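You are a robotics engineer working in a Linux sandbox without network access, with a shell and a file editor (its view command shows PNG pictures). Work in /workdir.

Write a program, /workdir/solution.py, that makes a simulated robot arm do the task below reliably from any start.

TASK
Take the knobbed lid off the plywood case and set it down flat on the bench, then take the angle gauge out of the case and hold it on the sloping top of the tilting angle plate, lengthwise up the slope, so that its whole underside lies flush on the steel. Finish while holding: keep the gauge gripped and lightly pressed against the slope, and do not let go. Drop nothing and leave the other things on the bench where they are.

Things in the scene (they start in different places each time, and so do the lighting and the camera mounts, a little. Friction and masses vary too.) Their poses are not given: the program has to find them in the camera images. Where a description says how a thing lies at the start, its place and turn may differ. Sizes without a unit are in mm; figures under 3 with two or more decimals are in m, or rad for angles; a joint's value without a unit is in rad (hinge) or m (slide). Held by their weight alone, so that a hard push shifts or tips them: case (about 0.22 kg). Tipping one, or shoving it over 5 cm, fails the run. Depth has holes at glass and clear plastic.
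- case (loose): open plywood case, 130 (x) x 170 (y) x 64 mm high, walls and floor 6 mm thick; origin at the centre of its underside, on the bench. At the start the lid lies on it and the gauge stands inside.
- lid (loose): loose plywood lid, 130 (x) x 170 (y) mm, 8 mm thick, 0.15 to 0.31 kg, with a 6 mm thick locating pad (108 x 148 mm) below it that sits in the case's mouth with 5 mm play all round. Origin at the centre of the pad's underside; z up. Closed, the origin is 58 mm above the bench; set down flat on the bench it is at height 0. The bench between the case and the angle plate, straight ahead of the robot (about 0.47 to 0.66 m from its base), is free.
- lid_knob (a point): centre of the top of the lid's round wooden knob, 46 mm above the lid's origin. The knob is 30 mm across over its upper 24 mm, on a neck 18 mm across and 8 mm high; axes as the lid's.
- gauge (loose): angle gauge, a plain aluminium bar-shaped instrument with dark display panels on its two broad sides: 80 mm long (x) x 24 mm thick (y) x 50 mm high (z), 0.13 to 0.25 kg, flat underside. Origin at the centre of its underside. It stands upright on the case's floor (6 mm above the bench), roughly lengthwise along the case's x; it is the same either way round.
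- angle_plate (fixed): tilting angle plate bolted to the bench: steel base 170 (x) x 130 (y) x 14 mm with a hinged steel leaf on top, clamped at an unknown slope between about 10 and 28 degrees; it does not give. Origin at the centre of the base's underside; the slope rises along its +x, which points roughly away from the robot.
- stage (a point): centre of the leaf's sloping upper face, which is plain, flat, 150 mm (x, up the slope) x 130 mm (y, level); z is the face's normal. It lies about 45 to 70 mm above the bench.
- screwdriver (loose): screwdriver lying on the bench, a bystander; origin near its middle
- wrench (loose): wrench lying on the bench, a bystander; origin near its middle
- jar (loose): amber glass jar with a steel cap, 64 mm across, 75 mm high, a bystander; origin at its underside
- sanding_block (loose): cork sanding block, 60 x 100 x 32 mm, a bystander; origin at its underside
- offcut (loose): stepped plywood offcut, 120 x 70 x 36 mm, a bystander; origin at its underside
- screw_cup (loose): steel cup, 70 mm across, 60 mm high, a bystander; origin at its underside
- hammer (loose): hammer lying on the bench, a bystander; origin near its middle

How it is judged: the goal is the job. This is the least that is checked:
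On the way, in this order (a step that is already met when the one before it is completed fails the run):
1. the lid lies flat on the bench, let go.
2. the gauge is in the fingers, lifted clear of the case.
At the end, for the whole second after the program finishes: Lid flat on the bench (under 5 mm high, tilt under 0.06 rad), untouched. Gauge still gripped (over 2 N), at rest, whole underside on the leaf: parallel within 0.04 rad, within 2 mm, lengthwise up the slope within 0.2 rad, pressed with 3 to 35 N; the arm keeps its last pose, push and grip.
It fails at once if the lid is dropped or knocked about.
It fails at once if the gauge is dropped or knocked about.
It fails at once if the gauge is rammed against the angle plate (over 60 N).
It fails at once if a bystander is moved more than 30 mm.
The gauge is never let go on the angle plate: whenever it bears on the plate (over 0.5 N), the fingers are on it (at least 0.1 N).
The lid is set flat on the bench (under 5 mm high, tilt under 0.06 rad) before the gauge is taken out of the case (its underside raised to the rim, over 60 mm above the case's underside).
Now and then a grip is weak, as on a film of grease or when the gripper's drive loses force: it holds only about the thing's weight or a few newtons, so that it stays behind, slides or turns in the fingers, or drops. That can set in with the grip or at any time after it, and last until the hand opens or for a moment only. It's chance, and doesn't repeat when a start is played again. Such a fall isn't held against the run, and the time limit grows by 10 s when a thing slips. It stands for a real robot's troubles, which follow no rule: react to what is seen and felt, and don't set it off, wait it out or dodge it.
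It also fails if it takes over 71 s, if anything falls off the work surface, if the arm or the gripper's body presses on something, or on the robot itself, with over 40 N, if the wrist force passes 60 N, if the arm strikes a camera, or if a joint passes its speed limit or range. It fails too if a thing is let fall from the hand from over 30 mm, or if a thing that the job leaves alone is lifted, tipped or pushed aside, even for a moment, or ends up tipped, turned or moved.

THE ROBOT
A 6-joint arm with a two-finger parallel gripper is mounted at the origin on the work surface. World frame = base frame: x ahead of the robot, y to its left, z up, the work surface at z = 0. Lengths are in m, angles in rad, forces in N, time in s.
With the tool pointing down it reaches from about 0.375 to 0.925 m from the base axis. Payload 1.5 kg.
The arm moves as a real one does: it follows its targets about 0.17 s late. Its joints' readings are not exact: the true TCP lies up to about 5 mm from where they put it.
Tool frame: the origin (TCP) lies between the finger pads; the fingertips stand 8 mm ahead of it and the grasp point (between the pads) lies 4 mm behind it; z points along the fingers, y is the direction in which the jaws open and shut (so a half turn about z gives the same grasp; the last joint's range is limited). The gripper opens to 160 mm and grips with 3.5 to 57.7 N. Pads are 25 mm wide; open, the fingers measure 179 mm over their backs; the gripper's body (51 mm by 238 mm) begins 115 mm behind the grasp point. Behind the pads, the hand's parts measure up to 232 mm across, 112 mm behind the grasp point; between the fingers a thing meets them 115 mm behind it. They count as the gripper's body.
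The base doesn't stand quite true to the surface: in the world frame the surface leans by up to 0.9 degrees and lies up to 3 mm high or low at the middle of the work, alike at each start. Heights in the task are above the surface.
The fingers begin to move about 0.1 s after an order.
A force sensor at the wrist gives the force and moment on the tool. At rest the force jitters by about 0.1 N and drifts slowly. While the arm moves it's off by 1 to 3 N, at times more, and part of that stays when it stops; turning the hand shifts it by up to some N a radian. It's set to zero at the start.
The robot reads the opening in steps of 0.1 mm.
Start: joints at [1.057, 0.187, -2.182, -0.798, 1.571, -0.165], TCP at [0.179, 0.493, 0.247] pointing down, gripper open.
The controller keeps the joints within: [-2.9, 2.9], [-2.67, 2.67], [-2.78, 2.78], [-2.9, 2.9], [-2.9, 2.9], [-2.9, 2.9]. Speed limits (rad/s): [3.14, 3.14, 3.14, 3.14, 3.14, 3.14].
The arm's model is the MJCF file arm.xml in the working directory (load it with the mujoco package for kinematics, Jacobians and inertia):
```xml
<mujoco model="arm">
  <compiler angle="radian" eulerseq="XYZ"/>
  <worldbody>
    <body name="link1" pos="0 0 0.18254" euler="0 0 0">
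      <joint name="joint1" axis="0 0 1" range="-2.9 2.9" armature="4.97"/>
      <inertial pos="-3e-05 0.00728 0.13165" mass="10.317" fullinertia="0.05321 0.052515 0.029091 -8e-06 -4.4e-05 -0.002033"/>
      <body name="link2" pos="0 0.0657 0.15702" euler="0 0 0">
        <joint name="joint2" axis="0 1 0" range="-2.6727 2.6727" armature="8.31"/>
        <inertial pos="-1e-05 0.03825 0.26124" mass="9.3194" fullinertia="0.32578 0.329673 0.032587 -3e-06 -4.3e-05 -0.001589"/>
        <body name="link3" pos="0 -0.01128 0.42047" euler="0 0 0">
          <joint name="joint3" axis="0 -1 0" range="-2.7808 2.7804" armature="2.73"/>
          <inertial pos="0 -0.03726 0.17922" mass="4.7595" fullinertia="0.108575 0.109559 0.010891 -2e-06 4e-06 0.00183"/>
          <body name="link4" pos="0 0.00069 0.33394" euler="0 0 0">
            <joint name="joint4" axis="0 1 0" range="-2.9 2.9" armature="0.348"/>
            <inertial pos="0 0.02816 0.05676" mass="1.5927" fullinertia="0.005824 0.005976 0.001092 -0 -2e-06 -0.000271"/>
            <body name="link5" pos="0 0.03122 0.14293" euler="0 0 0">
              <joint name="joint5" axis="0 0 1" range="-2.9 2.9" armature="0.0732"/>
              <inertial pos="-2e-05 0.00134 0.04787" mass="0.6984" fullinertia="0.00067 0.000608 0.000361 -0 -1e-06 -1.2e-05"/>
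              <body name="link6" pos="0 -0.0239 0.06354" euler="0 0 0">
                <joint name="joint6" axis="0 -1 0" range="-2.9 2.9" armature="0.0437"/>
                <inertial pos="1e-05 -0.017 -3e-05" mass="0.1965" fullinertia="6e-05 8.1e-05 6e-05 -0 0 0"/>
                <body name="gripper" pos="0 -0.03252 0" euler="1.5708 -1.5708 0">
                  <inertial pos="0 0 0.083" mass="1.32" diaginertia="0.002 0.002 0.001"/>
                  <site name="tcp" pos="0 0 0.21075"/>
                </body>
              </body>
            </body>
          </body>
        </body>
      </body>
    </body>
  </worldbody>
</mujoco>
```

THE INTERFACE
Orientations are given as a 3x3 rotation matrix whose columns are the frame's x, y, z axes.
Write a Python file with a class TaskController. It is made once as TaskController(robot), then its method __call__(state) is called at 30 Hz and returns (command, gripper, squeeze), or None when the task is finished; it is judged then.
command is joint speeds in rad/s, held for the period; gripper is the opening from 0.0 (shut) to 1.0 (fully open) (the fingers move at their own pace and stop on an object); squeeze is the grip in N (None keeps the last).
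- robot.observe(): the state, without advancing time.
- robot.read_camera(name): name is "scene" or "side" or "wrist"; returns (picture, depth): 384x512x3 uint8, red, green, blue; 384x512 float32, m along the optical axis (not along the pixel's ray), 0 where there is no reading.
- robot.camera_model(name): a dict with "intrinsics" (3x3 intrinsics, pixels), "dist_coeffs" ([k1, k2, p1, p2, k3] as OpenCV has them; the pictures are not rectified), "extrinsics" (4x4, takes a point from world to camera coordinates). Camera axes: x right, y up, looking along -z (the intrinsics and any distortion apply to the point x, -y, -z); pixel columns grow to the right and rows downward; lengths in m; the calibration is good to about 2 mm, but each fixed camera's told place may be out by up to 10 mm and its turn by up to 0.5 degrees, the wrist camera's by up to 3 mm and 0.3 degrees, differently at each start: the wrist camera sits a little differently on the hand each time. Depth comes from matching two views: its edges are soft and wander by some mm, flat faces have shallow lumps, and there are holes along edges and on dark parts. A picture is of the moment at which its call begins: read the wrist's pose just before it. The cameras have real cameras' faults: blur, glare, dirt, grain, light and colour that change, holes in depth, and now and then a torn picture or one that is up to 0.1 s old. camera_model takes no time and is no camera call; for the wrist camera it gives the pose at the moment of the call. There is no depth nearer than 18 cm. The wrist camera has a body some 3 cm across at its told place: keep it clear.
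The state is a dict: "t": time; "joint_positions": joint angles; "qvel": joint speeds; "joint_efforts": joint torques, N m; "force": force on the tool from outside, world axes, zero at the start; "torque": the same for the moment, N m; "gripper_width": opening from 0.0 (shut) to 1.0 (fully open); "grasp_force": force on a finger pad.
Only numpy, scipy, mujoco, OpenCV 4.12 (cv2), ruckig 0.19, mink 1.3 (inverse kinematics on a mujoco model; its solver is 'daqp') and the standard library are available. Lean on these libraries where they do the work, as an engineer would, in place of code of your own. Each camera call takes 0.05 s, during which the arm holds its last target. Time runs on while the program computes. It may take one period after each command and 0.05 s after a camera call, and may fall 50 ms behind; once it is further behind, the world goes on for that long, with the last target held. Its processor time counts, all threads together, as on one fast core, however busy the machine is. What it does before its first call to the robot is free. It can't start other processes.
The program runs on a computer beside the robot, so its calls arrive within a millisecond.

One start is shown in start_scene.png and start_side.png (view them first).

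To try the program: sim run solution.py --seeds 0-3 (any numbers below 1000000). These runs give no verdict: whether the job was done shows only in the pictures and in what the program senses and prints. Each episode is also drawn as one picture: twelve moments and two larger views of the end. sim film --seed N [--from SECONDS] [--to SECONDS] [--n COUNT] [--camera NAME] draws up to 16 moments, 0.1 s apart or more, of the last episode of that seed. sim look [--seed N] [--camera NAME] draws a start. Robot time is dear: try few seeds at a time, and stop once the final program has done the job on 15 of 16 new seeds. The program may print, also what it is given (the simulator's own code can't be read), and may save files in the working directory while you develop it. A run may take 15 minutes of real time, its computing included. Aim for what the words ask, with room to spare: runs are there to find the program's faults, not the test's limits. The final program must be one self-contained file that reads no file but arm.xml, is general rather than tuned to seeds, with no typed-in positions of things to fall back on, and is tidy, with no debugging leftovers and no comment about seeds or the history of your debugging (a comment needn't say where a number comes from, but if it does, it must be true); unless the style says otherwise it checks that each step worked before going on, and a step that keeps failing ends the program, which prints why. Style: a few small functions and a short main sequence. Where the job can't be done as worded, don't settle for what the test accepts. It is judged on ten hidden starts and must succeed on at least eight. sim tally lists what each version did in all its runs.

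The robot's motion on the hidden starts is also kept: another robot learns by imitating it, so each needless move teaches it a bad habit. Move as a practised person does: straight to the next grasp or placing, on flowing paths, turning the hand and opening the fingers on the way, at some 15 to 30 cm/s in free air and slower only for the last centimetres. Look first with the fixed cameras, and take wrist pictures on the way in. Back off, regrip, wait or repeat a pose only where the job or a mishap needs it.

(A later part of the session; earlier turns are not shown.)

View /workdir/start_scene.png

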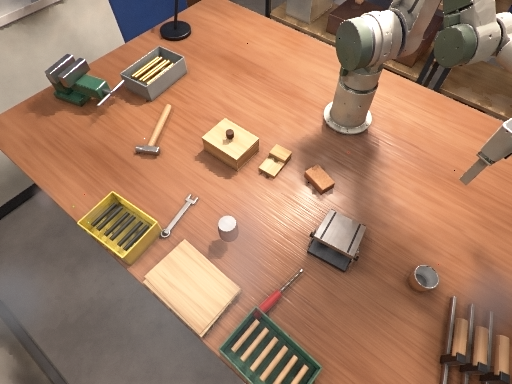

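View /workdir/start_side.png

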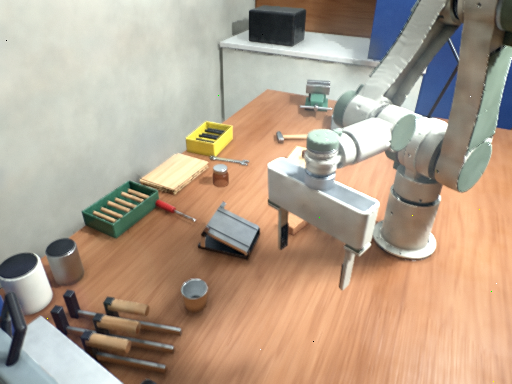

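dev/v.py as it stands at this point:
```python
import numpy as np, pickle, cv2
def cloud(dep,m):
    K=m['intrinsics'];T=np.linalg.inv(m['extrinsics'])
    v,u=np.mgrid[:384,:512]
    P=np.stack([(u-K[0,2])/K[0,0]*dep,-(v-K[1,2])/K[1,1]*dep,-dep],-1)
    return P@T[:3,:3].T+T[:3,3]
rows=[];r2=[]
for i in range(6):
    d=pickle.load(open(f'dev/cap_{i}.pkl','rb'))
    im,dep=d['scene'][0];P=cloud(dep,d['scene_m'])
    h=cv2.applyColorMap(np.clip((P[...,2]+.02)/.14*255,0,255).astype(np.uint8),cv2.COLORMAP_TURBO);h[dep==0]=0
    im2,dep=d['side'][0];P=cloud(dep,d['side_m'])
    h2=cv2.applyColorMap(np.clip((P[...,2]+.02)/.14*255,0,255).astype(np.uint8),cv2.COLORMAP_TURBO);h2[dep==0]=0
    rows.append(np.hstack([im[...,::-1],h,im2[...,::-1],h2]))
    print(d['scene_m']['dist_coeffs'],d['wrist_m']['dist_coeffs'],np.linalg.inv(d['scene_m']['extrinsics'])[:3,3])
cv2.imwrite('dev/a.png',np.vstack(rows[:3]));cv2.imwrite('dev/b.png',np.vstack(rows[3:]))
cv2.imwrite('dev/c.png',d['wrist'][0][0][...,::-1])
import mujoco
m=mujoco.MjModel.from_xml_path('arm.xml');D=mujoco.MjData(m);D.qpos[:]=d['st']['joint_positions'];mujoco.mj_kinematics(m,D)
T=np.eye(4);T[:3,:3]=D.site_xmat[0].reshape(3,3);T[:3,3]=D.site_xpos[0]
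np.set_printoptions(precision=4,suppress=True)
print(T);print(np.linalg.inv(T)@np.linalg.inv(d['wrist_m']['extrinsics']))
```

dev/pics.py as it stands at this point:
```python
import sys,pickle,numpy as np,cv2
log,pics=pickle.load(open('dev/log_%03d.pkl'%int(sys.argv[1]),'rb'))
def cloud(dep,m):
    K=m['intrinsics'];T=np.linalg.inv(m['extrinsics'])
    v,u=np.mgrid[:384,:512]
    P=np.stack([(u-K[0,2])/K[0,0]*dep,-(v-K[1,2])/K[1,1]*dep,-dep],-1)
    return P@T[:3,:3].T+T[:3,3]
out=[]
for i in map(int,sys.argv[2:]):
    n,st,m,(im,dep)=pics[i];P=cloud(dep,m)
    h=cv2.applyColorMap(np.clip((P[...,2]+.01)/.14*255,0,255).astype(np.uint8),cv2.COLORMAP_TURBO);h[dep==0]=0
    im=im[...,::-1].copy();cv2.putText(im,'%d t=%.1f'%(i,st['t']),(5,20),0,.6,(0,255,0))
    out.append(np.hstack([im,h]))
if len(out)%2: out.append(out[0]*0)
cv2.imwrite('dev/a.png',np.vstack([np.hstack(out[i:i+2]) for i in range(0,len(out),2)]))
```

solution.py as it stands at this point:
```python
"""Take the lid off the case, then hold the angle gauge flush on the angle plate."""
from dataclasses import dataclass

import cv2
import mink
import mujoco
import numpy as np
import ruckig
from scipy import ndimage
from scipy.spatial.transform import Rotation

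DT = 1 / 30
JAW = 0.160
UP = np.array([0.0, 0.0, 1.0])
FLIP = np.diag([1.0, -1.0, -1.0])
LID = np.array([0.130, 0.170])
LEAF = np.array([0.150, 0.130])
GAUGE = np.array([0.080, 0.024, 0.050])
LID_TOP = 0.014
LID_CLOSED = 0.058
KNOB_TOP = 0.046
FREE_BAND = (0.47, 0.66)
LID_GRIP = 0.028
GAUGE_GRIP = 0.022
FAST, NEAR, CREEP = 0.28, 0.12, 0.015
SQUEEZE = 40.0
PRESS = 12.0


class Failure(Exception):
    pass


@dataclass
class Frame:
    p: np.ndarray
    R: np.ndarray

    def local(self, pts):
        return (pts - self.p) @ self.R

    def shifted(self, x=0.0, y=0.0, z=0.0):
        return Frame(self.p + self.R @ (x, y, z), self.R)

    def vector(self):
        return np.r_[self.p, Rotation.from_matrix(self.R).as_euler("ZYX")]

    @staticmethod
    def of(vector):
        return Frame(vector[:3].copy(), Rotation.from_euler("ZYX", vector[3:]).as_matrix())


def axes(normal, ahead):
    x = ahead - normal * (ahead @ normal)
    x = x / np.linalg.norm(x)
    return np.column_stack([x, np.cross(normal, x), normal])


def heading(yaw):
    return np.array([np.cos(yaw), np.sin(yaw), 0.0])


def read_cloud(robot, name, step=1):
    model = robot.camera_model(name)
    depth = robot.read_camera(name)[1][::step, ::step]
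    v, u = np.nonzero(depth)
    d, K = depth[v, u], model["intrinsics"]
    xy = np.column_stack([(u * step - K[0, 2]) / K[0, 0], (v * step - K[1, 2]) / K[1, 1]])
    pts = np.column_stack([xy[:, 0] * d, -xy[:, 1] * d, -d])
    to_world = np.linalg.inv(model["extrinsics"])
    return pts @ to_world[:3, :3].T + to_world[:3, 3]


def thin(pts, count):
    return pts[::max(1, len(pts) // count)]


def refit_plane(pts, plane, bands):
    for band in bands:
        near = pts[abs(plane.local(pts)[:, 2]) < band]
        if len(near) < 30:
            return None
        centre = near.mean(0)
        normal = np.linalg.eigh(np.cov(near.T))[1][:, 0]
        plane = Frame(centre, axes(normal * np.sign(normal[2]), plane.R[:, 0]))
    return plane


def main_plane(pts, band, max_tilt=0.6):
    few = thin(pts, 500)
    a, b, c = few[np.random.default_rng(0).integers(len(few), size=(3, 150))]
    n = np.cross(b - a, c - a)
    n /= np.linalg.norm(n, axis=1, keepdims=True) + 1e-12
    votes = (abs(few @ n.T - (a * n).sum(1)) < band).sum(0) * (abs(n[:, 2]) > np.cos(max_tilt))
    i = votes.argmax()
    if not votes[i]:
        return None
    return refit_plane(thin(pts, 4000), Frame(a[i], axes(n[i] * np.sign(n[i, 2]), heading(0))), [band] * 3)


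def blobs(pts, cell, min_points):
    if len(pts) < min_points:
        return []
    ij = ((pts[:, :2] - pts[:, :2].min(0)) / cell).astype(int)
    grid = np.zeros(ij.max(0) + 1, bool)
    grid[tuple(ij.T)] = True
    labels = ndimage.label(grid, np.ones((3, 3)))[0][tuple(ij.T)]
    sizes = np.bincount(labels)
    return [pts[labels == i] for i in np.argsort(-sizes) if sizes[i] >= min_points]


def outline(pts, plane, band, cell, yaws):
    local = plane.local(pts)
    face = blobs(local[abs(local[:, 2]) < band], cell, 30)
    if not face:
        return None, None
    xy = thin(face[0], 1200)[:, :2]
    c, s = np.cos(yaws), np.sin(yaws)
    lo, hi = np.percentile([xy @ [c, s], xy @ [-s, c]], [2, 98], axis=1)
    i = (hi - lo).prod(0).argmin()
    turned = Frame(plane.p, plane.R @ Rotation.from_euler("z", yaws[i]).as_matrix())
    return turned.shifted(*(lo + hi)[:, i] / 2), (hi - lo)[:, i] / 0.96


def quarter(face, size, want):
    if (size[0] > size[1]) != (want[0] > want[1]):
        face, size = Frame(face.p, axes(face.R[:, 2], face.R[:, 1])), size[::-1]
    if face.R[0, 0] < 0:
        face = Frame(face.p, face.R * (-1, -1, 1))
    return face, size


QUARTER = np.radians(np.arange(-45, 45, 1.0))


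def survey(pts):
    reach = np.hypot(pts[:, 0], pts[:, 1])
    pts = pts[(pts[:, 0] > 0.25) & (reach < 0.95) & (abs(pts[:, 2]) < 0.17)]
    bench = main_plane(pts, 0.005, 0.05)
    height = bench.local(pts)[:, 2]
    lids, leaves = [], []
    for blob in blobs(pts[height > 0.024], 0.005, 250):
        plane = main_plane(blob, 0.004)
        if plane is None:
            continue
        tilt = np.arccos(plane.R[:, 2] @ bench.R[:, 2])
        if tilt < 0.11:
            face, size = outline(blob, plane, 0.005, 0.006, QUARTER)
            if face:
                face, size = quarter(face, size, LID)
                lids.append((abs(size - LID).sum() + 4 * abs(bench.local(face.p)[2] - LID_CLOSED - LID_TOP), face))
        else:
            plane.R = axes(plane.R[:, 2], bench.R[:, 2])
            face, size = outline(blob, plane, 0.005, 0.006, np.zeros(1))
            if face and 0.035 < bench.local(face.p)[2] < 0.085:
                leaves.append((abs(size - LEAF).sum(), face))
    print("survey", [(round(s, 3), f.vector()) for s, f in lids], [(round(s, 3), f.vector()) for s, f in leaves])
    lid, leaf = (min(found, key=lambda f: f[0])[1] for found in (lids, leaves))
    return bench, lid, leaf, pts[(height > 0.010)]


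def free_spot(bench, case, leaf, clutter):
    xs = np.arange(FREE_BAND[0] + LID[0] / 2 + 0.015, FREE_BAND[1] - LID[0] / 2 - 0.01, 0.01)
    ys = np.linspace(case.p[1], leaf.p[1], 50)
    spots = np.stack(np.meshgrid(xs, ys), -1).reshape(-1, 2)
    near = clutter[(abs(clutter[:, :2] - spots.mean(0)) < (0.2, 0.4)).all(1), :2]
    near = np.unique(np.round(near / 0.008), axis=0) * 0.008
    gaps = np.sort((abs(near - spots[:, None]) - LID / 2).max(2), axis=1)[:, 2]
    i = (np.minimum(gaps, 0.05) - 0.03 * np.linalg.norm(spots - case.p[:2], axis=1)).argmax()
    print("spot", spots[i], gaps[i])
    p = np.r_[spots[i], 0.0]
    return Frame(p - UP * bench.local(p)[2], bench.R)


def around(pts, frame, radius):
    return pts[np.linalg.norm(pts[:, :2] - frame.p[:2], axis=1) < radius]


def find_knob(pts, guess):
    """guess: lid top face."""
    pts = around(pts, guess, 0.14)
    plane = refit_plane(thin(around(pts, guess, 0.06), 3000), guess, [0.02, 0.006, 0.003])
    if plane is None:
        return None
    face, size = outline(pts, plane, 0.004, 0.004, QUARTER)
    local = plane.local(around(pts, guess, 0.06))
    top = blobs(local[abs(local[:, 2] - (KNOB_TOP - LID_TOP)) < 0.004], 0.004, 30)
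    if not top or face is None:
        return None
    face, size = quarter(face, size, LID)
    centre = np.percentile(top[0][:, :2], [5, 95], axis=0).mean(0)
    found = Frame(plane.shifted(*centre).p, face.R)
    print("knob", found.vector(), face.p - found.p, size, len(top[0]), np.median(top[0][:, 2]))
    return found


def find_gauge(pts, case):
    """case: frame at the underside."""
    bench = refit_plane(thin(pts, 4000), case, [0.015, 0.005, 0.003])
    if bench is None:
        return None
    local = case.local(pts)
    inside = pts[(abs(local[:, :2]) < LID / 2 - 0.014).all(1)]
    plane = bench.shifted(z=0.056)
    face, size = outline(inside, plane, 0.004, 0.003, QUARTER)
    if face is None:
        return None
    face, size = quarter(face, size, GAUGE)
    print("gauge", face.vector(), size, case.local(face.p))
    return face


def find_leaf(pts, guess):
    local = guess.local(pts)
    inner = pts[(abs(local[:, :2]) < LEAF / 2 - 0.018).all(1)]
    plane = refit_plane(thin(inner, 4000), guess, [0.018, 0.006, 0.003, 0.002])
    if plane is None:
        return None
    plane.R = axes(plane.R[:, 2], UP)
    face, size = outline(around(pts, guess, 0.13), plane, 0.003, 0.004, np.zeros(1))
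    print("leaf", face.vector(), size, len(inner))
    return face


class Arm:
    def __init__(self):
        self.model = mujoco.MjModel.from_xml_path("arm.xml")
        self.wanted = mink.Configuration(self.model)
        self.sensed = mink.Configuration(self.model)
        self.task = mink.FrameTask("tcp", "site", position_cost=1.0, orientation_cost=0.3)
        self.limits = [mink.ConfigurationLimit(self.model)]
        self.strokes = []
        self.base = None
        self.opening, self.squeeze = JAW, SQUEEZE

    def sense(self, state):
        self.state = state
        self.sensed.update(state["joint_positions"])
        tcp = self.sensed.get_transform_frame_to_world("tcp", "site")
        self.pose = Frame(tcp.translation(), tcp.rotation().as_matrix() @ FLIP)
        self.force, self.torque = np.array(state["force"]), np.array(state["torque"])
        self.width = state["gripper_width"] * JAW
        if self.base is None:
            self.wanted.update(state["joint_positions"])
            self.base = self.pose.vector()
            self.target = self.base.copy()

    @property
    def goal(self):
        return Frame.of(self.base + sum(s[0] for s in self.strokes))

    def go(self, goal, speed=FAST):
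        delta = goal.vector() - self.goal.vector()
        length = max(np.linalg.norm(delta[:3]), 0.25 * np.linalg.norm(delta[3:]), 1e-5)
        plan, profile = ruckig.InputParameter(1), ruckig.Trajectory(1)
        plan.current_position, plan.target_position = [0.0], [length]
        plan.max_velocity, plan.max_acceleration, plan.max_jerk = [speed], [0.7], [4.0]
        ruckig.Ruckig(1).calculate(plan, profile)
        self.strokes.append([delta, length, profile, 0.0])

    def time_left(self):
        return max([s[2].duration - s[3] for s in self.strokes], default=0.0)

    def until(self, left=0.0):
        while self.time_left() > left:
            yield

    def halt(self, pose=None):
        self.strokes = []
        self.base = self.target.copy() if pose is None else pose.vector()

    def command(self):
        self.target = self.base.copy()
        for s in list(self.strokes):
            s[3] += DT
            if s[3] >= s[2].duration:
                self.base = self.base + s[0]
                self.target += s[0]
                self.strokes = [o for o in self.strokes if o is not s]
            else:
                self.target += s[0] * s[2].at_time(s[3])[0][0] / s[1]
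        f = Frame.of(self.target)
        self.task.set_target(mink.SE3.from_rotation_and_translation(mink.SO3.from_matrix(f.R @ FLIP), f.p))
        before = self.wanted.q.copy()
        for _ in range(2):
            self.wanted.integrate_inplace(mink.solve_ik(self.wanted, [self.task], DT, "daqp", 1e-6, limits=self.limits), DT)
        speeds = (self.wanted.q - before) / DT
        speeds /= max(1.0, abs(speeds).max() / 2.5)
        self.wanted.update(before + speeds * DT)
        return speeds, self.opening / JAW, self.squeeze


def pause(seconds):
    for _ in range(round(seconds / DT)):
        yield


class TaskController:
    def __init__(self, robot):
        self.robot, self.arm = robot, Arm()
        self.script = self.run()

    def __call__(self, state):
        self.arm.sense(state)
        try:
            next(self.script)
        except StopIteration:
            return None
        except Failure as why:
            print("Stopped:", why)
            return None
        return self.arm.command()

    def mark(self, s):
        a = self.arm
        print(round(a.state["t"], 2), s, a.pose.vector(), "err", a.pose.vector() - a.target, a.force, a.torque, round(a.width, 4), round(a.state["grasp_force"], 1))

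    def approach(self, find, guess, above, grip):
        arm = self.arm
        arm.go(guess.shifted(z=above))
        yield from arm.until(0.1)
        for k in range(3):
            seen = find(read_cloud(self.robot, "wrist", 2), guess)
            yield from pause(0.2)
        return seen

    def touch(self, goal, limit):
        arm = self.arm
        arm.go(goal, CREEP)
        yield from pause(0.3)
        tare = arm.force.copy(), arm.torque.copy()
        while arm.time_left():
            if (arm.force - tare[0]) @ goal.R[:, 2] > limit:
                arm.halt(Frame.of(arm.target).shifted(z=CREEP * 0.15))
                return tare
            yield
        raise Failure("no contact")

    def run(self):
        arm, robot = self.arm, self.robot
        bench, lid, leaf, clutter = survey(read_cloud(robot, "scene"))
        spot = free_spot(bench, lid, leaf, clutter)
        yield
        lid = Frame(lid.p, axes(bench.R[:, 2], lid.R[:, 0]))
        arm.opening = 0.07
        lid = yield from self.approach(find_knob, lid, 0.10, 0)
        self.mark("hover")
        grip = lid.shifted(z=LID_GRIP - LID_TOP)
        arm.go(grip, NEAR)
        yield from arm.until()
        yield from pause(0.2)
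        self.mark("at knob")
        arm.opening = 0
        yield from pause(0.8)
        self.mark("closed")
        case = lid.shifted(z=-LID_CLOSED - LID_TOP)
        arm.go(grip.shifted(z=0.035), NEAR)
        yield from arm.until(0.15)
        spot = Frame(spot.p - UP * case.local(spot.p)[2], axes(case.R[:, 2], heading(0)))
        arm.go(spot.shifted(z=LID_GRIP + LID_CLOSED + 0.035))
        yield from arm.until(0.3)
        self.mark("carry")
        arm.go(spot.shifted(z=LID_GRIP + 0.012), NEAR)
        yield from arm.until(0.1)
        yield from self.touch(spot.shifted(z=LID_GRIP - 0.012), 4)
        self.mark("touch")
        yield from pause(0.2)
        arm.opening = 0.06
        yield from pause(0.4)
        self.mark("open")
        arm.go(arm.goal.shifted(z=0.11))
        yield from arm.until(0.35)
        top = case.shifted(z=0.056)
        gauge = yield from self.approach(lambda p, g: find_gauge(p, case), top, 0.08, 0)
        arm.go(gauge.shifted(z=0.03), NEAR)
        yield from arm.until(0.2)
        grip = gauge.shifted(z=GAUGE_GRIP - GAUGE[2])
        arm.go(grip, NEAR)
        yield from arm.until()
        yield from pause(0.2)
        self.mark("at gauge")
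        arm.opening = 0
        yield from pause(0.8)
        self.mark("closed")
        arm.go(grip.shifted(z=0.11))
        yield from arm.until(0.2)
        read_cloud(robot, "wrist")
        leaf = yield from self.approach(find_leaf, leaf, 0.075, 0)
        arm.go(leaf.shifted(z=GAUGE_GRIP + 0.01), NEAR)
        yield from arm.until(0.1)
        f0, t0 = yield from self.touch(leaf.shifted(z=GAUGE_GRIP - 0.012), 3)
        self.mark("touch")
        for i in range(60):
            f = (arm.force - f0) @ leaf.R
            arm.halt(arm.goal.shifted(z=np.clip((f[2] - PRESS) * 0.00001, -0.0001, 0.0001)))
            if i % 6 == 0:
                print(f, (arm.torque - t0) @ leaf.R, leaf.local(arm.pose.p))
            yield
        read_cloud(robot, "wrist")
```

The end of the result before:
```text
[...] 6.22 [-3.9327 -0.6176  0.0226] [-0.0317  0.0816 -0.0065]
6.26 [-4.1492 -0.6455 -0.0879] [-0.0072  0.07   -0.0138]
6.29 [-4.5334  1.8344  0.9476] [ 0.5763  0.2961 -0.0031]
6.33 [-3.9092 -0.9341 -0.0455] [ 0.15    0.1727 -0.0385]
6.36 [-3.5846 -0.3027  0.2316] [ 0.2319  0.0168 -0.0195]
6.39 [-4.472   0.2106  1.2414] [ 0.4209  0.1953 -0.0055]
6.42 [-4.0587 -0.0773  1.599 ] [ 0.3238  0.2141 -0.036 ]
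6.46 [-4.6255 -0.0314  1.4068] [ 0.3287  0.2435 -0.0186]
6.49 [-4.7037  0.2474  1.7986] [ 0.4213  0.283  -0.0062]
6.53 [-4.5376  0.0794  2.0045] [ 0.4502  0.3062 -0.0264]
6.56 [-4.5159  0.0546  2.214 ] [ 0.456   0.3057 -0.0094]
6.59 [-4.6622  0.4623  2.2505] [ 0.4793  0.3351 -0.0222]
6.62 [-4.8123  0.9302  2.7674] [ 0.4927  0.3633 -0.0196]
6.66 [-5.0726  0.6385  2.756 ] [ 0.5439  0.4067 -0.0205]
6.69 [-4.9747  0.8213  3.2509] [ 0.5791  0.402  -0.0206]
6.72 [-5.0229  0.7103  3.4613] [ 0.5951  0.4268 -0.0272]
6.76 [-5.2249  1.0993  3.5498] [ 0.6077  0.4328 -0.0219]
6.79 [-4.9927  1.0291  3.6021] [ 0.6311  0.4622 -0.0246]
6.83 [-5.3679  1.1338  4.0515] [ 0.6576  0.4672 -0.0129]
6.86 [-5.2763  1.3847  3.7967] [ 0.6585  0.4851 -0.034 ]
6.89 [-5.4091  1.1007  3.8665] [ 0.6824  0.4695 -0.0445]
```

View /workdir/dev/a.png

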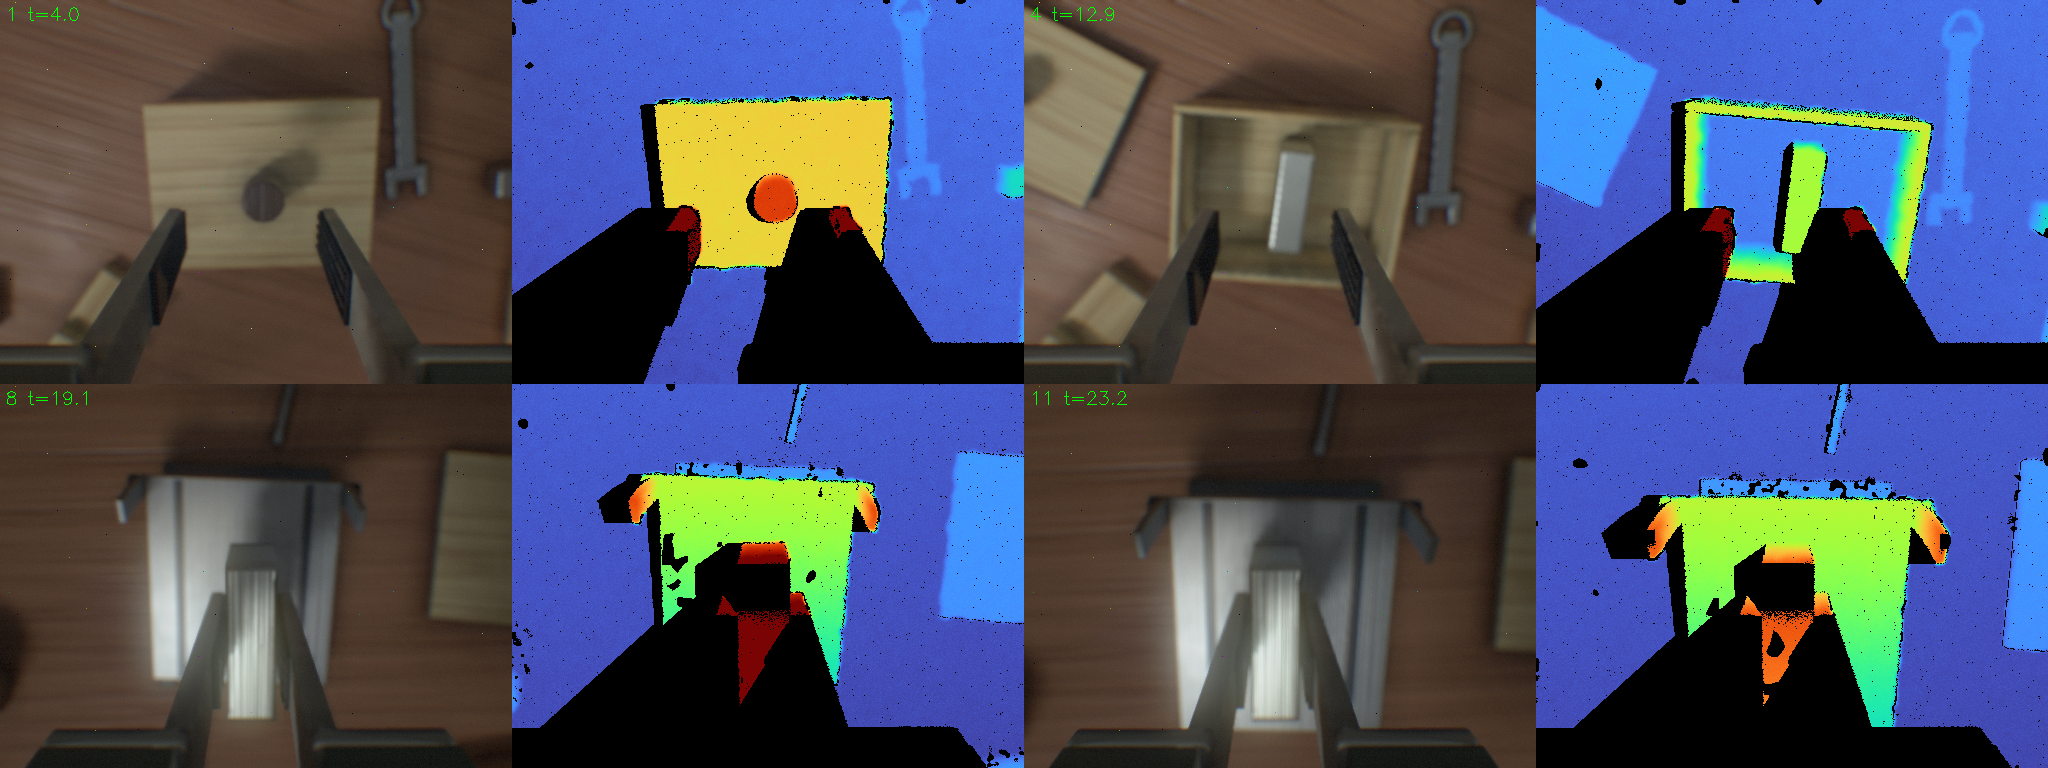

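```bash
cd /workdir; cat > solution.py <<'E'
"""Take the lid off the case, then hold the angle gauge flush on the angle plate.

The scene camera gives rough poses, the wrist camera refines them on the way in, and the
force sensor ends each placing. The steps are generators that yield once per control period.
All frames have z up; the hand's is the tool frame turned over about its x axis.
"""
from dataclasses import dataclass
from itertools import chain

import cv2
import mink
import mujoco
import numpy as np
import ruckig
from scipy.optimize import least_squares
from scipy.spatial.transform import Rotation

# The robot (m, rad, s, N)
DT = 1 / 30
LAG = 0.17
START_JOINTS = np.array([1.057, 0.187, -2.182, -0.798, 1.571, -0.165])
JAW = 0.160
SENSOR_HEIGHT = 0.21075  # the flange above the TCP
INNER_REACH = 0.44       # paths bend to stay this far from the base axis

# The things
LID = np.array([0.130, 0.170])
LID_TOP = 0.014          # the lid's top face above its underside
LID_CLOSED = 0.072       # the closed lid's top face above the bench
KNOB_WIDTH, KNOB_HEIGHT = 0.030, 0.032
CASE_FLOOR = 0.006
GAUGE_LENGTH, GAUGE_WIDTH, GAUGE_HEIGHT = 0.080, 0.024, 0.050
LEAF = np.array([0.150, 0.130])
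FREE_BAND = (0.47, 0.66)

# How the job is done
FAST, NEAR, CREEP = 0.28, 0.12, 0.015
KNOB_GRIP = 0.014        # TCP above the lid's top face
GAUGE_GRIP = -0.024      # TCP above the gauge's top face
CARRY_HEIGHT = 0.135     # the carried gauge's underside clears the angle plate's stays
SQUEEZE, PRESS = 40.0, 12.0
TRIES = 4

AHEAD, UP = np.array([1.0, 0.0, 0.0]), np.array([0.0, 0.0, 1.0])
TURN_OVER = np.diag([1.0, -1.0, -1.0])


class Mishap(Exception):
    """A step went wrong and may be tried again."""


class Failure(Exception):
    """The job can't go on."""


@dataclass
class Frame:
    p: np.ndarray
    R: np.ndarray

    @staticmethod
    def at(p, normal, ahead=AHEAD):
        x = ahead - normal * (ahead @ normal)
        x = x / np.linalg.norm(x)
        return Frame(p, np.column_stack([x, np.cross(normal, x), normal]))

    @staticmethod
    def of(vector):
        return Frame(vector[:3].copy(), Rotation.from_euler("ZYX", vector[3:]).as_matrix())

    def vector(self):
        return np.r_[self.p, Rotation.from_matrix(self.R).as_euler("ZYX")]

    @property
    def normal(self):
        return self.R[:, 2]

    def local(self, pts):
        return (pts - self.p) @ self.R

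    def height(self, pts):
        return (pts - self.p) @ self.normal

    def tilt(self, other):
        return np.arccos(min(1.0, self.normal @ other.normal))

    def shifted(self, x=0.0, y=0.0, z=0.0):
        return Frame(self.p + self.R @ (x, y, z), self.R)

    def turned(self, axis, angle):
        return Frame(self.p, self.R @ Rotation.from_euler(axis, angle).as_matrix())

    def inverse(self):
        return Frame(-self.p @ self.R, self.R.T)

    def __matmul__(self, other):
        return Frame(self.p + self.R @ other.p, self.R @ other.R)


ORIGIN = Frame(np.zeros(3), np.eye(3))


# ---------------------------------------------------------------- seeing

def read_cloud(robot, camera, step):
    """World points from every step-th depth pixel."""
    model = robot.camera_model(camera)
    depth = robot.read_camera(camera)[1][::step, ::step]
    v, u = np.nonzero(depth)
    pixels = np.column_stack([u, v]).astype(float)[:, None] * step
    xy = cv2.undistortPoints(pixels, model["intrinsics"], model["dist_coeffs"])[:, 0]
    pts = np.column_stack([xy[:, 0], -xy[:, 1], -np.ones(len(xy))]) * depth[v, u, None]
    return (pts - model["extrinsics"][:3, 3]) @ model["extrinsics"][:3, :3]


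def thin(pts, count):
    return pts[::max(1, len(pts) // count)]


def around(pts, centre, radius):
    return pts[np.hypot(*(pts[:, :2] - centre[:2]).T) < radius]


def refit(pts, plane, bands):
    """Fit a plane again and again to the points within narrowing bands of it."""
    pts = thin(pts, 3000)
    for band in bands:
        near = pts[abs(plane.height(pts)) < band]
        if len(near) < 30:
            return None
        normal = np.linalg.eigh(np.cov(near.T))[1][:, 0]
        plane = Frame.at(near.mean(0), normal * np.sign(normal[2]))
    return plane


def planes(pts, band, count, max_tilt=0.75):
    """The upward planes that hold most points, largest first (RANSAC on nearby triples)."""
    rng = np.random.default_rng(0)
    for _ in range(count):
        if len(pts) < 60:
            return
        few = pts[rng.integers(len(pts), size=600)]
        a = few[:120]
        order = np.argsort(np.linalg.norm(a[:, None] - few, axis=2), axis=1)
        n = np.cross(few[order[:, 12]] - a, few[order[:, 20]] - a)
        n /= np.linalg.norm(n, axis=1, keepdims=True) + 1e-12
        votes = (abs(few @ n.T - (a * n).sum(1)) < band).sum(0) * (abs(n[:, 2]) > np.cos(max_tilt))
        i = votes.argmax()
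        plane = votes[i] and refit(pts, Frame.at(a[i], n[i] * np.sign(n[i, 2])), [band] * 4)
        if not plane:
            return
        yield plane
        pts = pts[abs(plane.height(pts)) > band]


def patches(xy, cell):
    """Index arrays of the connected areas among 2-D points, without thin lines and specks."""
    if len(xy) < 20:
        return []
    ij = ((xy - xy.min(0)) / cell).astype(int) + 3
    grid = np.zeros(ij.max(0) + 4, np.uint8)
    grid[tuple(ij.T)] = 1
    grid = cv2.morphologyEx(grid, cv2.MORPH_CLOSE, np.ones((3, 3), np.uint8))
    grid = cv2.morphologyEx(grid, cv2.MORPH_OPEN, np.ones((4, 4), np.uint8), anchor=(1, 1))
    labels = cv2.connectedComponents(grid)[1][tuple(ij.T)]
    return [np.flatnonzero(labels == i) for i in np.flatnonzero(np.bincount(labels) >= 20) if i]


def faces(pts, plane, band, cell=0.003):
    """(centre frame, size) of each flat area in a plane; x is along the longer side."""
    xy = plane.local(pts[abs(plane.height(pts)) < band])[:, :2]
    for patch in patches(xy, cell):
        centre, size, angle = cv2.minAreaRect(xy[patch].astype(np.float32))
        angle = np.radians(angle + 90 * (size[0] < size[1]))
        yield plane.shifted(*centre).turned("z", angle), np.sort(size)[::-1]


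def facing_out(frame):
    """The frame or its half turn, whichever points away from the robot."""
    return frame if frame.R[:2, 0] @ frame.p[:2] > 0 else frame.turned("z", np.pi)


def survey(pts):
    """From the scene camera: the bench, the closed lid's top, the leaf, and all that stands up."""
    pts = around(pts[(pts[:, 0] > 0.25) & (abs(pts[:, 2]) < 0.17)], ORIGIN.p, 0.9)
    bench = refit(pts, ORIGIN, [0.025, 0.01, 0.005, 0.005])
    if bench is None:
        return None
    tall = pts[bench.height(pts) > 0.022]
    lids, leaves = [], []
    for patch in patches(tall[:, :2], 0.006):
        for plane in planes(tall[patch], 0.004, int(len(patch) > 250)):
            for face, size in faces(tall[patch], plane, 0.005, 0.006):
                height, tilt = bench.height(face.p), face.tilt(bench)
                if tilt < 0.1 and abs(height - LID_CLOSED) < 0.01:
                    lid = Frame.at(face.p, bench.normal, face.R[:, 1])
                    lids.append((abs(size - LID[::-1]).sum(), facing_out(lid)))
                elif 0.12 < tilt < 0.56 and 0.035 < height < 0.085:
                    leaves.append((abs(size - LEAF).sum(), Frame.at(face.p, face.normal, bench.normal)))
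    best = [min(found, key=lambda f: f[0], default=(1.0, None)) for found in (lids, leaves)]
    if max(misfit for misfit, _ in best) > 0.08:
        return None
    return bench, best[0][1], best[1][1], pts[bench.height(pts) > 0.010]


def free_spot(bench, case, leaf, clutter):
    """Where the lid has room in the free band between the case and the angle plate."""
    xs = np.arange(FREE_BAND[0] + LID[0] / 2 + 0.015, FREE_BAND[1] - LID[0] / 2 - 0.01, 0.01)
    spots = np.stack(np.meshgrid(xs, np.linspace(case.p[1], leaf.p[1], 50)), -1).reshape(-1, 2)
    near = np.unique(np.round(around(clutter, spots.mean(0), 0.35)[:, :2] / 0.008), axis=0) * 0.008
    gaps = np.partition((abs(near - spots[:, None]) - LID / 2).max(2), 2, axis=1)[:, 2]
    best = (np.minimum(gaps, 0.05) - 0.03 * np.linalg.norm(spots - case.p[:2], axis=1)).argmax()
    if gaps[best] < 0.01:
        raise Failure("no room on the bench for the lid")
    return spots[best]


def find_lid(pts, guess):
    """The lid's top face, centred under the knob, wherever it lies near the guess."""
    pts = around(pts, guess.p, 0.22)
    for plane in planes(pts, 0.002, 5):
        for knob, across in faces(pts, plane.shifted(z=KNOB_HEIGHT), 0.003):
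            if abs(across - KNOB_WIDTH).max() > 0.007:
                continue
            for face, size in faces(around(pts, knob.p, 0.12), plane, 0.003):
                if abs(size[0] - LID[1]) < 0.04 and np.linalg.norm(face.local(knob.p)[:2]) < 0.04:
                    return facing_out(Frame(knob.shifted(z=-KNOB_HEIGHT).p, face.turned("z", np.pi / 2).R))
    return None


def find_gauge(pts, guess):
    """The top face of the upright gauge near the guess."""
    bench = refit(pts, guess.shifted(z=-CASE_FLOOR - GAUGE_HEIGHT), [0.015, 0.005, 0.002])
    if bench is None:
        return None
    pts = around(pts[bench.height(pts) > 0.012], guess.p, 0.22)
    for plane in chain([bench.shifted(z=CASE_FLOOR + GAUGE_HEIGHT)], planes(pts, 0.002, 8)):
        for face, size in faces(pts, plane, 0.003):
            if abs(size[0] - GAUGE_LENGTH) < 0.012 and abs(size[1] - GAUGE_WIDTH) < 0.006:
                return facing_out(face)
    return None


def find_leaf(pts, guess):
    """The leaf's centre, x up the slope. Its lower end is hidden, so the upper edge places it."""
    plane = refit(pts[(abs(guess.local(pts)[:, :2]) < LEAF / 2 - 0.015).all(1)], guess, [0.018, 0.006, 0.003, 0.002])
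    if plane is None or plane.tilt(guess) > 0.08:
        return None
    leaf = Frame.at(guess.p - plane.normal * plane.height(guess.p), plane.normal, guess.R[:, 0])
    level = refit(pts, Frame(leaf.p * (1, 1, 0), ORIGIN.R), [0.02, 0.005, 0.002]) or ORIGIN
    leaf = Frame.at(leaf.p, leaf.normal, level.normal)
    local = leaf.local(around(pts, leaf.p, 0.12))
    lo, hi = np.percentile(local[abs(local[:, 2]) < 0.002, :2], [1, 99], axis=0)
    offset = np.array([hi[0] - LEAF[0] / 2, (lo[1] + hi[1]) / 2])
    return leaf.shifted(*offset) if abs(offset).max() < 0.03 else leaf


def gauge_in_hand(pts, hand, expected):
    """The gauge's underside in the hand frame, from its outline in the plane between the jaws."""
    local = hand.local(pts)
    xz = thin(local[(abs(local[:, 1]) < 0.006) & (np.hypot(local[:, 0], local[:, 2]) < 0.062)], 150)[:, ::2]
    if len(xz) < 40:
        return None
    half = np.array([GAUGE_LENGTH, GAUGE_HEIGHT]) / 2
    start = np.r_[expected.shifted(z=half[1]).p[::2], expected.vector()[4]]

    def misfit(pose):
        c, s = np.cos(pose[2]), np.sin(pose[2])
        off_outline = (abs((xz - pose[:2]) @ [[c, s], [-s, c]]) - half).max(1)
        return np.r_[off_outline, (pose - start) * (0.1, 0.1, 0.002)]

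    fit = min((least_squares(misfit, start + (0, 0, turn), loss="soft_l1", f_scale=0.0005, max_nfev=15,
                             x_scale=(1, 1, 25)) for turn in (0.0, -0.5, 0.5)), key=lambda f: f.cost)
    if np.median(abs(fit.fun)) > 0.001:
        return None
    return ORIGIN.shifted(fit.x[0], 0, fit.x[1]).turned("y", fit.x[2]).shifted(z=-half[1])


def median(frames):
    """The middle of several sightings, which drops a stale or torn picture."""
    return frames[0] @ Frame.of(np.median([(frames[0].inverse() @ f).vector() for f in frames], axis=0))


# ---------------------------------------------------------------- moving

@dataclass(eq=False)
class Stroke:
    """One smooth displacement of the hand. Strokes that overlap in time add up to a flowing path."""
    delta: np.ndarray
    bow: np.ndarray
    profile: ruckig.Trajectory
    t: float = 0.0

    def offset(self):
        share = self.profile.at_time(self.t)[0][0]
        return self.delta * share + self.bow * 4 * share * (1 - share)


class Arm:
    def __init__(self):
        model = mujoco.MjModel.from_xml_path("arm.xml")
        self.wanted = mink.Configuration(model, START_JOINTS)
        self.sensed = mink.Configuration(model, START_JOINTS)
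        self.task = mink.FrameTask("tcp", "site", position_cost=1.0, orientation_cost=0.3)
        self.limits = [mink.ConfigurationLimit(model)]
        self.target = self.hand_of(self.wanted).vector()
        self.opening = JAW
        self.held_width = None
        self.stay()

    @staticmethod
    def hand_of(joints):
        tcp = joints.get_transform_frame_to_world("tcp", "site")
        return Frame(tcp.translation(), tcp.rotation().as_matrix() @ TURN_OVER)

    def sense(self, state):
        self.sensed.update(state["joint_positions"])
        self.pose = self.hand_of(self.sensed)
        self.wrench = np.r_[state["force"], state["torque"]]
        self.width = state["gripper_width"] * JAW
        self.grip_force = state["grasp_force"]

    def command(self):
        for stroke in list(self.strokes):
            stroke.t += DT
            if stroke.t >= stroke.profile.duration:
                self.base = self.base + stroke.delta
                self.strokes.remove(stroke)
        self.target = self.base + sum(stroke.offset() for stroke in self.strokes)
        hand = Frame.of(self.target)
        self.task.set_target(mink.SE3.from_rotation_and_translation(mink.SO3.from_matrix(hand.R @ TURN_OVER), hand.p))
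        before = self.wanted.q.copy()
        for _ in range(2):
            self.wanted.integrate_inplace(mink.solve_ik(self.wanted, [self.task], DT, "daqp", 1e-6, limits=self.limits), DT)
        speeds = (self.wanted.q - before) / DT
        speeds /= max(1.0, abs(speeds).max() / 2.0)
        self.wanted.update(before + speeds * DT)
        return speeds, self.opening / JAW, SQUEEZE

    @property
    def goal(self):
        """Where the hand will be when all strokes have run."""
        return Frame.of(self.base + sum(stroke.delta for stroke in self.strokes))

    def go(self, goal, speed=FAST):
        start = self.goal.vector()
        delta = goal.vector() - start
        middle = start[:2] + delta[:2] / 2
        bow = np.zeros(6)
        if np.linalg.norm(delta[:2]) > 0.3:
            bow[:2] = middle * max(0.0, INNER_REACH / np.linalg.norm(middle) - 1)
        length = max(np.linalg.norm(delta[:3]), 0.25 * np.linalg.norm(delta[3:]), 1e-4)
        plan, profile = ruckig.InputParameter(1), ruckig.Trajectory(1)
        plan.current_position, plan.target_position = [0.0], [1.0]
        plan.max_velocity, plan.max_acceleration, plan.max_jerk = [speed / length], [0.7 / length], [4.0 / length]
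        ruckig.Ruckig(1).calculate(plan, profile)
        self.strokes.append(Stroke(delta, bow, profile))

    def stay(self, pose=None):
        """Drop all strokes and hold the given pose, or else the present target."""
        self.strokes = []
        self.base = self.target if pose is None else pose.vector()

    def time_left(self):
        return max((stroke.profile.duration - stroke.t for stroke in self.strokes), default=0.0)

    def tick(self):
        yield
        if self.held_width and self.width < self.held_width - 0.008:
            raise Mishap("it slipped out of the fingers")

    def wait(self, seconds):
        for _ in range(round(seconds / DT)):
            yield from self.tick()

    def until(self, left=0.0):
        """Run until the strokes have this many seconds left; back off from anything in the way."""
        calm = self.wrench[:3]
        while self.time_left() > left:
            yield from self.tick()
            calm = calm + 0.1 * (self.wrench[:3] - calm)
            if np.linalg.norm(self.wrench[:3] - calm) > 14.0:
                self.stay(self.pose)
                raise Mishap("the hand met something on the way")

    def mean_wrench(self, seconds):
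        readings = []
        for _ in range(round(seconds / DT)):
            yield from self.tick()
            readings.append(self.wrench)
        return np.mean(readings, axis=0)

    def grip(self, width):
        self.opening = 0.0
        for _ in range(round(1.2 / DT)):
            yield
            if self.grip_force > SQUEEZE / 2:
                break
        if self.grip_force < SQUEEZE / 2 or abs(self.width - width) > 0.005:
            raise Mishap(f"bad grip ({self.width * 1000:.0f} mm, {self.grip_force:.0f} N)")
        self.held_width = width
        yield from self.wait(0.1)

    def release(self, opening):
        self.held_width, self.opening = None, opening
        yield from self.wait(0.3)

    def touch_down(self, goal, normal):
        """Come down onto a surface, creeping at the last. Returns the wrench from just before contact."""
        self.go(Frame(goal.p + 0.008 * normal, goal.R), NEAR)
        yield from self.until(0.2)
        self.go(Frame(goal.p - 0.022 * normal, goal.R), CREEP)
        history = [self.wrench] * 7
        while self.time_left():
            yield from self.tick()
            history.append(self.wrench)
            free = np.mean(history[-8:-3], axis=0)
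            if (self.wrench - free)[:3] @ normal > 3.5 and (self.pose.p - goal.p) @ normal < 0.008:
                self.stay(Frame(self.pose.p, goal.R))
                return free
        raise Mishap("felt no contact")


# ---------------------------------------------------------------- the job

class TaskController:
    def __init__(self, robot):
        self.robot, self.arm = robot, Arm()
        self.script = self.main()

    def __call__(self, state):
        self.arm.sense(state)
        try:
            next(self.script)
        except StopIteration:
            return None
        except Failure as why:
            print("Stopped:", why)
            return None
        return self.arm.command()

    def main(self):
        yield from self.retry("survey", self.look_over_bench)
        yield from self.retry("lid", self.move_lid)
        yield from self.retry("gauge", self.move_gauge)
        print("Done: the gauge is held flush on the slope.")

    def retry(self, name, step):
        for _ in range(TRIES):
            try:
                return (yield from step())
            except Mishap as why:
                print(f"{name}: {why}")
                yield from self.back_off()
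        raise Failure(f"the {name} step failed {TRIES} times")

    def back_off(self):
        arm = self.arm
        arm.stay()
        self.last_seen = arm.pose
        yield from arm.release(0.07)
        arm.go(Frame(np.r_[arm.goal.p[:2], max(arm.goal.p[2], 0.17)], arm.goal.R))
        yield from arm.until(0.2)

    def wrist_cloud(self):
        return read_cloud(self.robot, "wrist", 2)

    def look_over_bench(self):
        found = survey(read_cloud(self.robot, "scene", 1))
        if found is None:
            raise Mishap("the case or the angle plate is not to be seen")
        self.bench, self.lid, self.leaf, clutter = found
        self.spot = free_spot(self.bench, self.lid, self.leaf, clutter)
        self.case = None
        yield

    def sight(self, find, guess, high, low):
        """Fly in `high` above the guess and sink to `low`, steering by wrist pictures on the way."""
        arm, sightings = self.arm, []
        arm.go(guess.shifted(z=high))
        yield from arm.until(0.15)
        for _ in range(7):
            found = find(self.wrist_cloud(), guess)
            if found:
                sightings.append(found)
                guess = median(sightings)
                if len(sightings) == 3:
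                    return guess
                arm.go(guess.shifted(z=low), NEAR / 2)
            yield from arm.wait(0.1)
        if not sightings:
            raise Mishap("not found in the wrist pictures")
        return guess

    def move_lid(self):
        arm = self.arm
        arm.opening = 0.075
        self.lid = yield from self.sight(find_lid, self.lid, 0.11, 0.06)
        if self.case is None:
            self.case = self.lid.shifted(z=-LID_CLOSED)
        arm.go(self.lid.shifted(z=KNOB_GRIP), NEAR)
        yield from arm.until()
        yield from arm.grip(KNOB_WIDTH)

        spot = np.r_[self.spot, 0.0]
        spot = Frame.at(spot - UP * self.case.height(spot), self.case.normal).shifted(z=LID_TOP)
        clear = LID_CLOSED + 0.035 + KNOB_GRIP
        arm.go(Frame(arm.goal.p + UP * (clear - self.case.height(arm.goal.p)), arm.goal.R), NEAR)
        yield from arm.until(0.15)
        arm.go(spot.shifted(z=clear - LID_TOP))
        yield from arm.until(0.3)
        yield from arm.touch_down(spot.shifted(z=KNOB_GRIP), spot.normal)
        yield from arm.release(0.07)
        self.wrist_cloud()
        arm.go(arm.goal.shifted(z=0.12))
        yield from arm.until(0.4)

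    def move_gauge(self):
        arm = self.arm
        arm.opening = 0.07
        top = yield from self.sight(find_gauge, self.case.shifted(z=CASE_FLOOR + GAUGE_HEIGHT), 0.10, 0.04)
        arm.opening = 0.055
        arm.go(top.shifted(z=GAUGE_GRIP), NEAR)
        yield from arm.until()
        yield from arm.grip(GAUGE_WIDTH)
        held = ORIGIN.shifted(z=-GAUGE_HEIGHT - GAUGE_GRIP)
        arm.go(Frame(arm.goal.p + UP * (CARRY_HEIGHT - self.case.height((arm.goal @ held).p)), arm.goal.R))
        yield from arm.until(0.4)

        def find(pts, guess):
            h = gauge_in_hand(pts, arm.pose, held)
            print("in hand", h and h.vector())
            return find_leaf(pts, guess)

        leaf = yield from self.sight(find, self.leaf, 0.12, 0.07)
        free = yield from arm.touch_down(leaf @ held.inverse(), leaf.normal)
        yield from self.press(leaf, held, free)
        find(self.wrist_cloud(), leaf)

    def press(self, leaf, held, free):
        """Press to the wanted force, rocking the gauge until the load bears inside its underside."""
        arm, steady, load = self.arm, 0, np.zeros(6)
        for i in range(round(6.0 / DT)):
            yield from arm.tick()
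            load += 0.4 * (arm.wrench - free - load)
            lever = arm.pose.shifted(z=SENSOR_HEIGHT).p - (arm.pose @ held).p
            push = load[:3] @ leaf.normal
            moment = (load[3:] + np.cross(lever, load[:3])) @ leaf.R
            centre = -moment[1] / max(push, 6.0)
            sink = np.clip(0.0004 * (PRESS - push), -0.004, 0.004)
            rock = np.clip(-3.0 * (centre - np.clip(centre, -0.015, 0.015)), -0.05, 0.05)
            arm.stay((arm.goal @ held).shifted(z=-sink * DT).turned("y", rock * DT) @ held.inverse())
            if i % 6 == 0:
                print("press", load[:3] @ leaf.R, round(centre, 4), round(moment[0] / max(push, 6), 4), (leaf.inverse() @ arm.pose @ held).vector())
            steady = steady + 1 if abs(push - PRESS) < 3.0 and abs(centre) < 0.025 else 0
            if steady * DT > 0.5:
                return
        raise Mishap("the gauge would not seat")
E
cat > dev/off.py <<'E'
import sys,pickle,numpy as np,time,glob
sys.path.insert(0,'/workdir'); from solution import *
np.set_printoptions(precision=4,suppress=True,linewidth=200)
class R:
    def __init__(s,m,o): s.m=m;s.o=o
    def camera_model(s,n): return s.m
    def read_camera(s,n): return s.o
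def T(f,*a):
    t=time.process_time(); r=f(*a); return r,round((time.process_time()-t)*1000)
V=lambda f: f and f.vector()
if __name__=='__main__':
  for i in range(6):
    d=pickle.load(open(f'dev/cap_{i}.pkl','rb'))
    for k in range(2):
        p,t0=T(read_cloud,R(d['scene_m'],d['scene'][k]),'scene',1); s,t=T(survey,p)
        print(i,t0,t,s and (V(s[1]),V(s[2]),T(free_spot,*s)))
  for n in range(2):
    log,pics=pickle.load(open('dev/log_%03d.pkl'%n,'rb'))
    b,lid,leaf,_=survey(read_cloud(R(*pics[0][2:]),'scene',1)); arm=Arm()
    for i,(nm,st,m,o) in enumerate(pics[1:],1):
        p,t0=T(read_cloud,R(m,o),'wrist',2); arm.sense(st)
        if i<4: r,t=T(find_lid,p,lid); lid=r or lid
        elif i<7: r,t=T(find_gauge,p,lid.shifted(z=-.016))
        else:
            r,t=T(gauge_in_hand,p,arm.pose,ORIGIN.shifted(z=-.026)); print('  hand',V(r),t)
            r,t=T(find_leaf,p,leaf)
        print(i,t0,t,V(r))
E
OMP_NUM_THREADS=1 OPENBLAS_NUM_THREADS=1 python dev/off.py
```

```text
0 164 96 (array([ 0.4851,  0.2477,  0.0767, -0.1123, -0.0042,  0.0023]), array([ 0.5619, -0.2625,  0.0663,  0.1459, -0.4791,  0.0012]), (array([0.55  , 0.0082]), 119))
0 431 70 (array([ 0.4854,  0.2501,  0.0763, -0.1714, -0.0041,  0.0029]), array([ 0.5637, -0.2619,  0.0656,  0.1029, -0.5075,  0.0019]), (array([ 0.55  , -0.0007]), 34))
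1 288 97 (array([ 0.5921, -0.2161,  0.0661,  0.2868, -0.0113, -0.0029]), array([ 0.5525,  0.2517,  0.0402, -0.0192, -0.2077,  0.0006]), (array([0.58  , 0.0226]), 60))
1 39 101 (array([ 0.5937, -0.2161,  0.066 ,  0.3168, -0.0106, -0.0033]), array([ 0.5485,  0.2479,  0.0391, -0.0537, -0.2187,  0.0008]), (array([0.58  , 0.0301]), 54))
2 42 93 (array([ 0.5288,  0.3674,  0.0653, -0.0041, -0.0107,  0.0041]), array([ 0.4722, -0.3337,  0.0483, -0.3054, -0.4061,  0.0077]), (array([0.55  , 0.1241]), 31))
2 39 94 (array([ 0.5265,  0.3677,  0.0651, -0.006 , -0.0111,  0.0039]), array([ 0.4751, -0.3319,  0.0497, -0.2817, -0.3998,  0.0073]), (array([0.55  , 0.1392]), 31))
3 582 70 (array([ 0.526 , -0.3655,  0.073 , -0.0296, -0.0117, -0.0067]), array([ 0.4666,  0.3456,  0.0431, -0.1199, -0.234 , -0.0058]), (array([0.55  , 0.1279]), 23))
3 126 74 (array([ 0.5262, -0.3666,  0.0718, -0.0649, -0.0129, -0.0062]), array([ 0.469 ,  0.3482,  0.0428, -0.1581, -0.2296, -0.0051]), (array([0.55  , 0.0856]), 24))
4 32 70 (array([ 0.5996,  0.2792,  0.0781, -0.2182, -0.0052, -0.0026]), array([ 0.5521, -0.2863,  0.0639, -0.1722, -0.3643, -0.003 ]), (array([0.58  , 0.0368]), 32))
4 29 70 (array([ 0.603 ,  0.279 ,  0.0784, -0.2344, -0.0061, -0.0023]), array([ 0.554 , -0.2956,  0.0649, -0.1921, -0.3692, -0.0028]), (array([0.58  , 0.0328]), 39))
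5 36 74 (array([ 0.5072, -0.1894,  0.0809,  0.0176, -0.0061, -0.0082]), array([ 0.5117,  0.3564,  0.0712, -0.2873, -0.5062, -0.0069]), (array([0.57  , 0.0445]), 36))
5 37 85 (array([ 0.5056, -0.1853,  0.0809,  0.089 , -0.0057, -0.0086]), array([ 0.5124,  0.3555,  0.0721, -0.2945, -0.4921, -0.0066]), (array([0.57  , 0.0465]), 33))
1 6 27 [ 0.4941  0.2523  0.0748 -0.17   -0.0145  0.0071]
2 6 28 [ 0.4949  0.251   0.0748 -0.1577 -0.0138  0.0075]
3 6 27 [ 0.4952  0.2519  0.0749 -0.1555 -0.0137  0.0066]
4 6 84 None
5 6 4 [ 0.4947  0.2428  0.0589 -0.1391 -0.0137  0.0057]
6 5 4 [ 0.4959  0.2422  0.0589 -0.1303 -0.0133  0.0054]
  hand [-0.0093  0.     -0.0268  0.      0.0177  0.    ] 22
7 6 2 None
  hand [-0.0095  0.     -0.0268  0.      0.0163  0.    ] 26
8 7 12 [ 0.5764 -0.2587  0.0707  0.1431 -0.4825 -0.0063]
  hand [-0.0094  0.     -0.0266  0.      0.019   0.    ] 25
9 7 8 [ 0.5762 -0.2587  0.0705  0.141  -0.4823 -0.0061]
  hand [-0.0092  0.     -0.0267  0.      0.0075  0.    ] 20
10 6 7 [ 0.5759 -0.2587  0.0705  0.1447 -0.4797 -0.0066]
  hand [ 0.0124  0.     -0.0268  0.      0.0011  0.    ] 25
11 6 10 [ 0.5776 -0.259   0.0709  0.1412 -0.4847 -0.006 ]
1 9 42 [ 0.595  -0.213   0.0774  0.31   -0.0121 -0.0094]
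2 8 38 [ 0.5954 -0.2131  0.0774  0.3097 -0.0118 -0.0089]
3 9 33 [ 0.5942 -0.215   0.0774  0.3387 -0.0117 -0.0093]
4 8 7 [ 0.5902 -0.2167  0.0619  0.2758 -0.0114 -0.0066]
5 7 7 [ 0.5902 -0.2178  0.0619  0.2779 -0.0119 -0.0073]
6 7 7 [ 0.5907 -0.2176  0.0618  0.2781 -0.0125 -0.008 ]
  hand [-0.0059  0.     -0.0273  0.      0.0139  0.    ] 31
7 8 2 None
  hand [-0.0063  0.     -0.027   0.      0.0223  0.    ] 32
8 7 11 [ 0.5537  0.2574  0.0501 -0.0435 -0.1997  0.0016]
  hand [-0.006   0.     -0.0272  0.      0.0077  0.    ] 29
9 8 11 [ 0.5534  0.2574  0.05   -0.044  -0.1998  0.0018]
  hand [-0.0059  0.     -0.0272  0.      0.0114  0.    ] 32
10 8 13 [ 0.5534  0.2577  0.0499 -0.0483 -0.2006  0.0019]
  hand [ 0.0079  0.     -0.0274  0.      0.004   0.    ] 42
11 8 12 [ 0.5541  0.2571  0.0498 -0.0427 -0.2012  0.0017]
```

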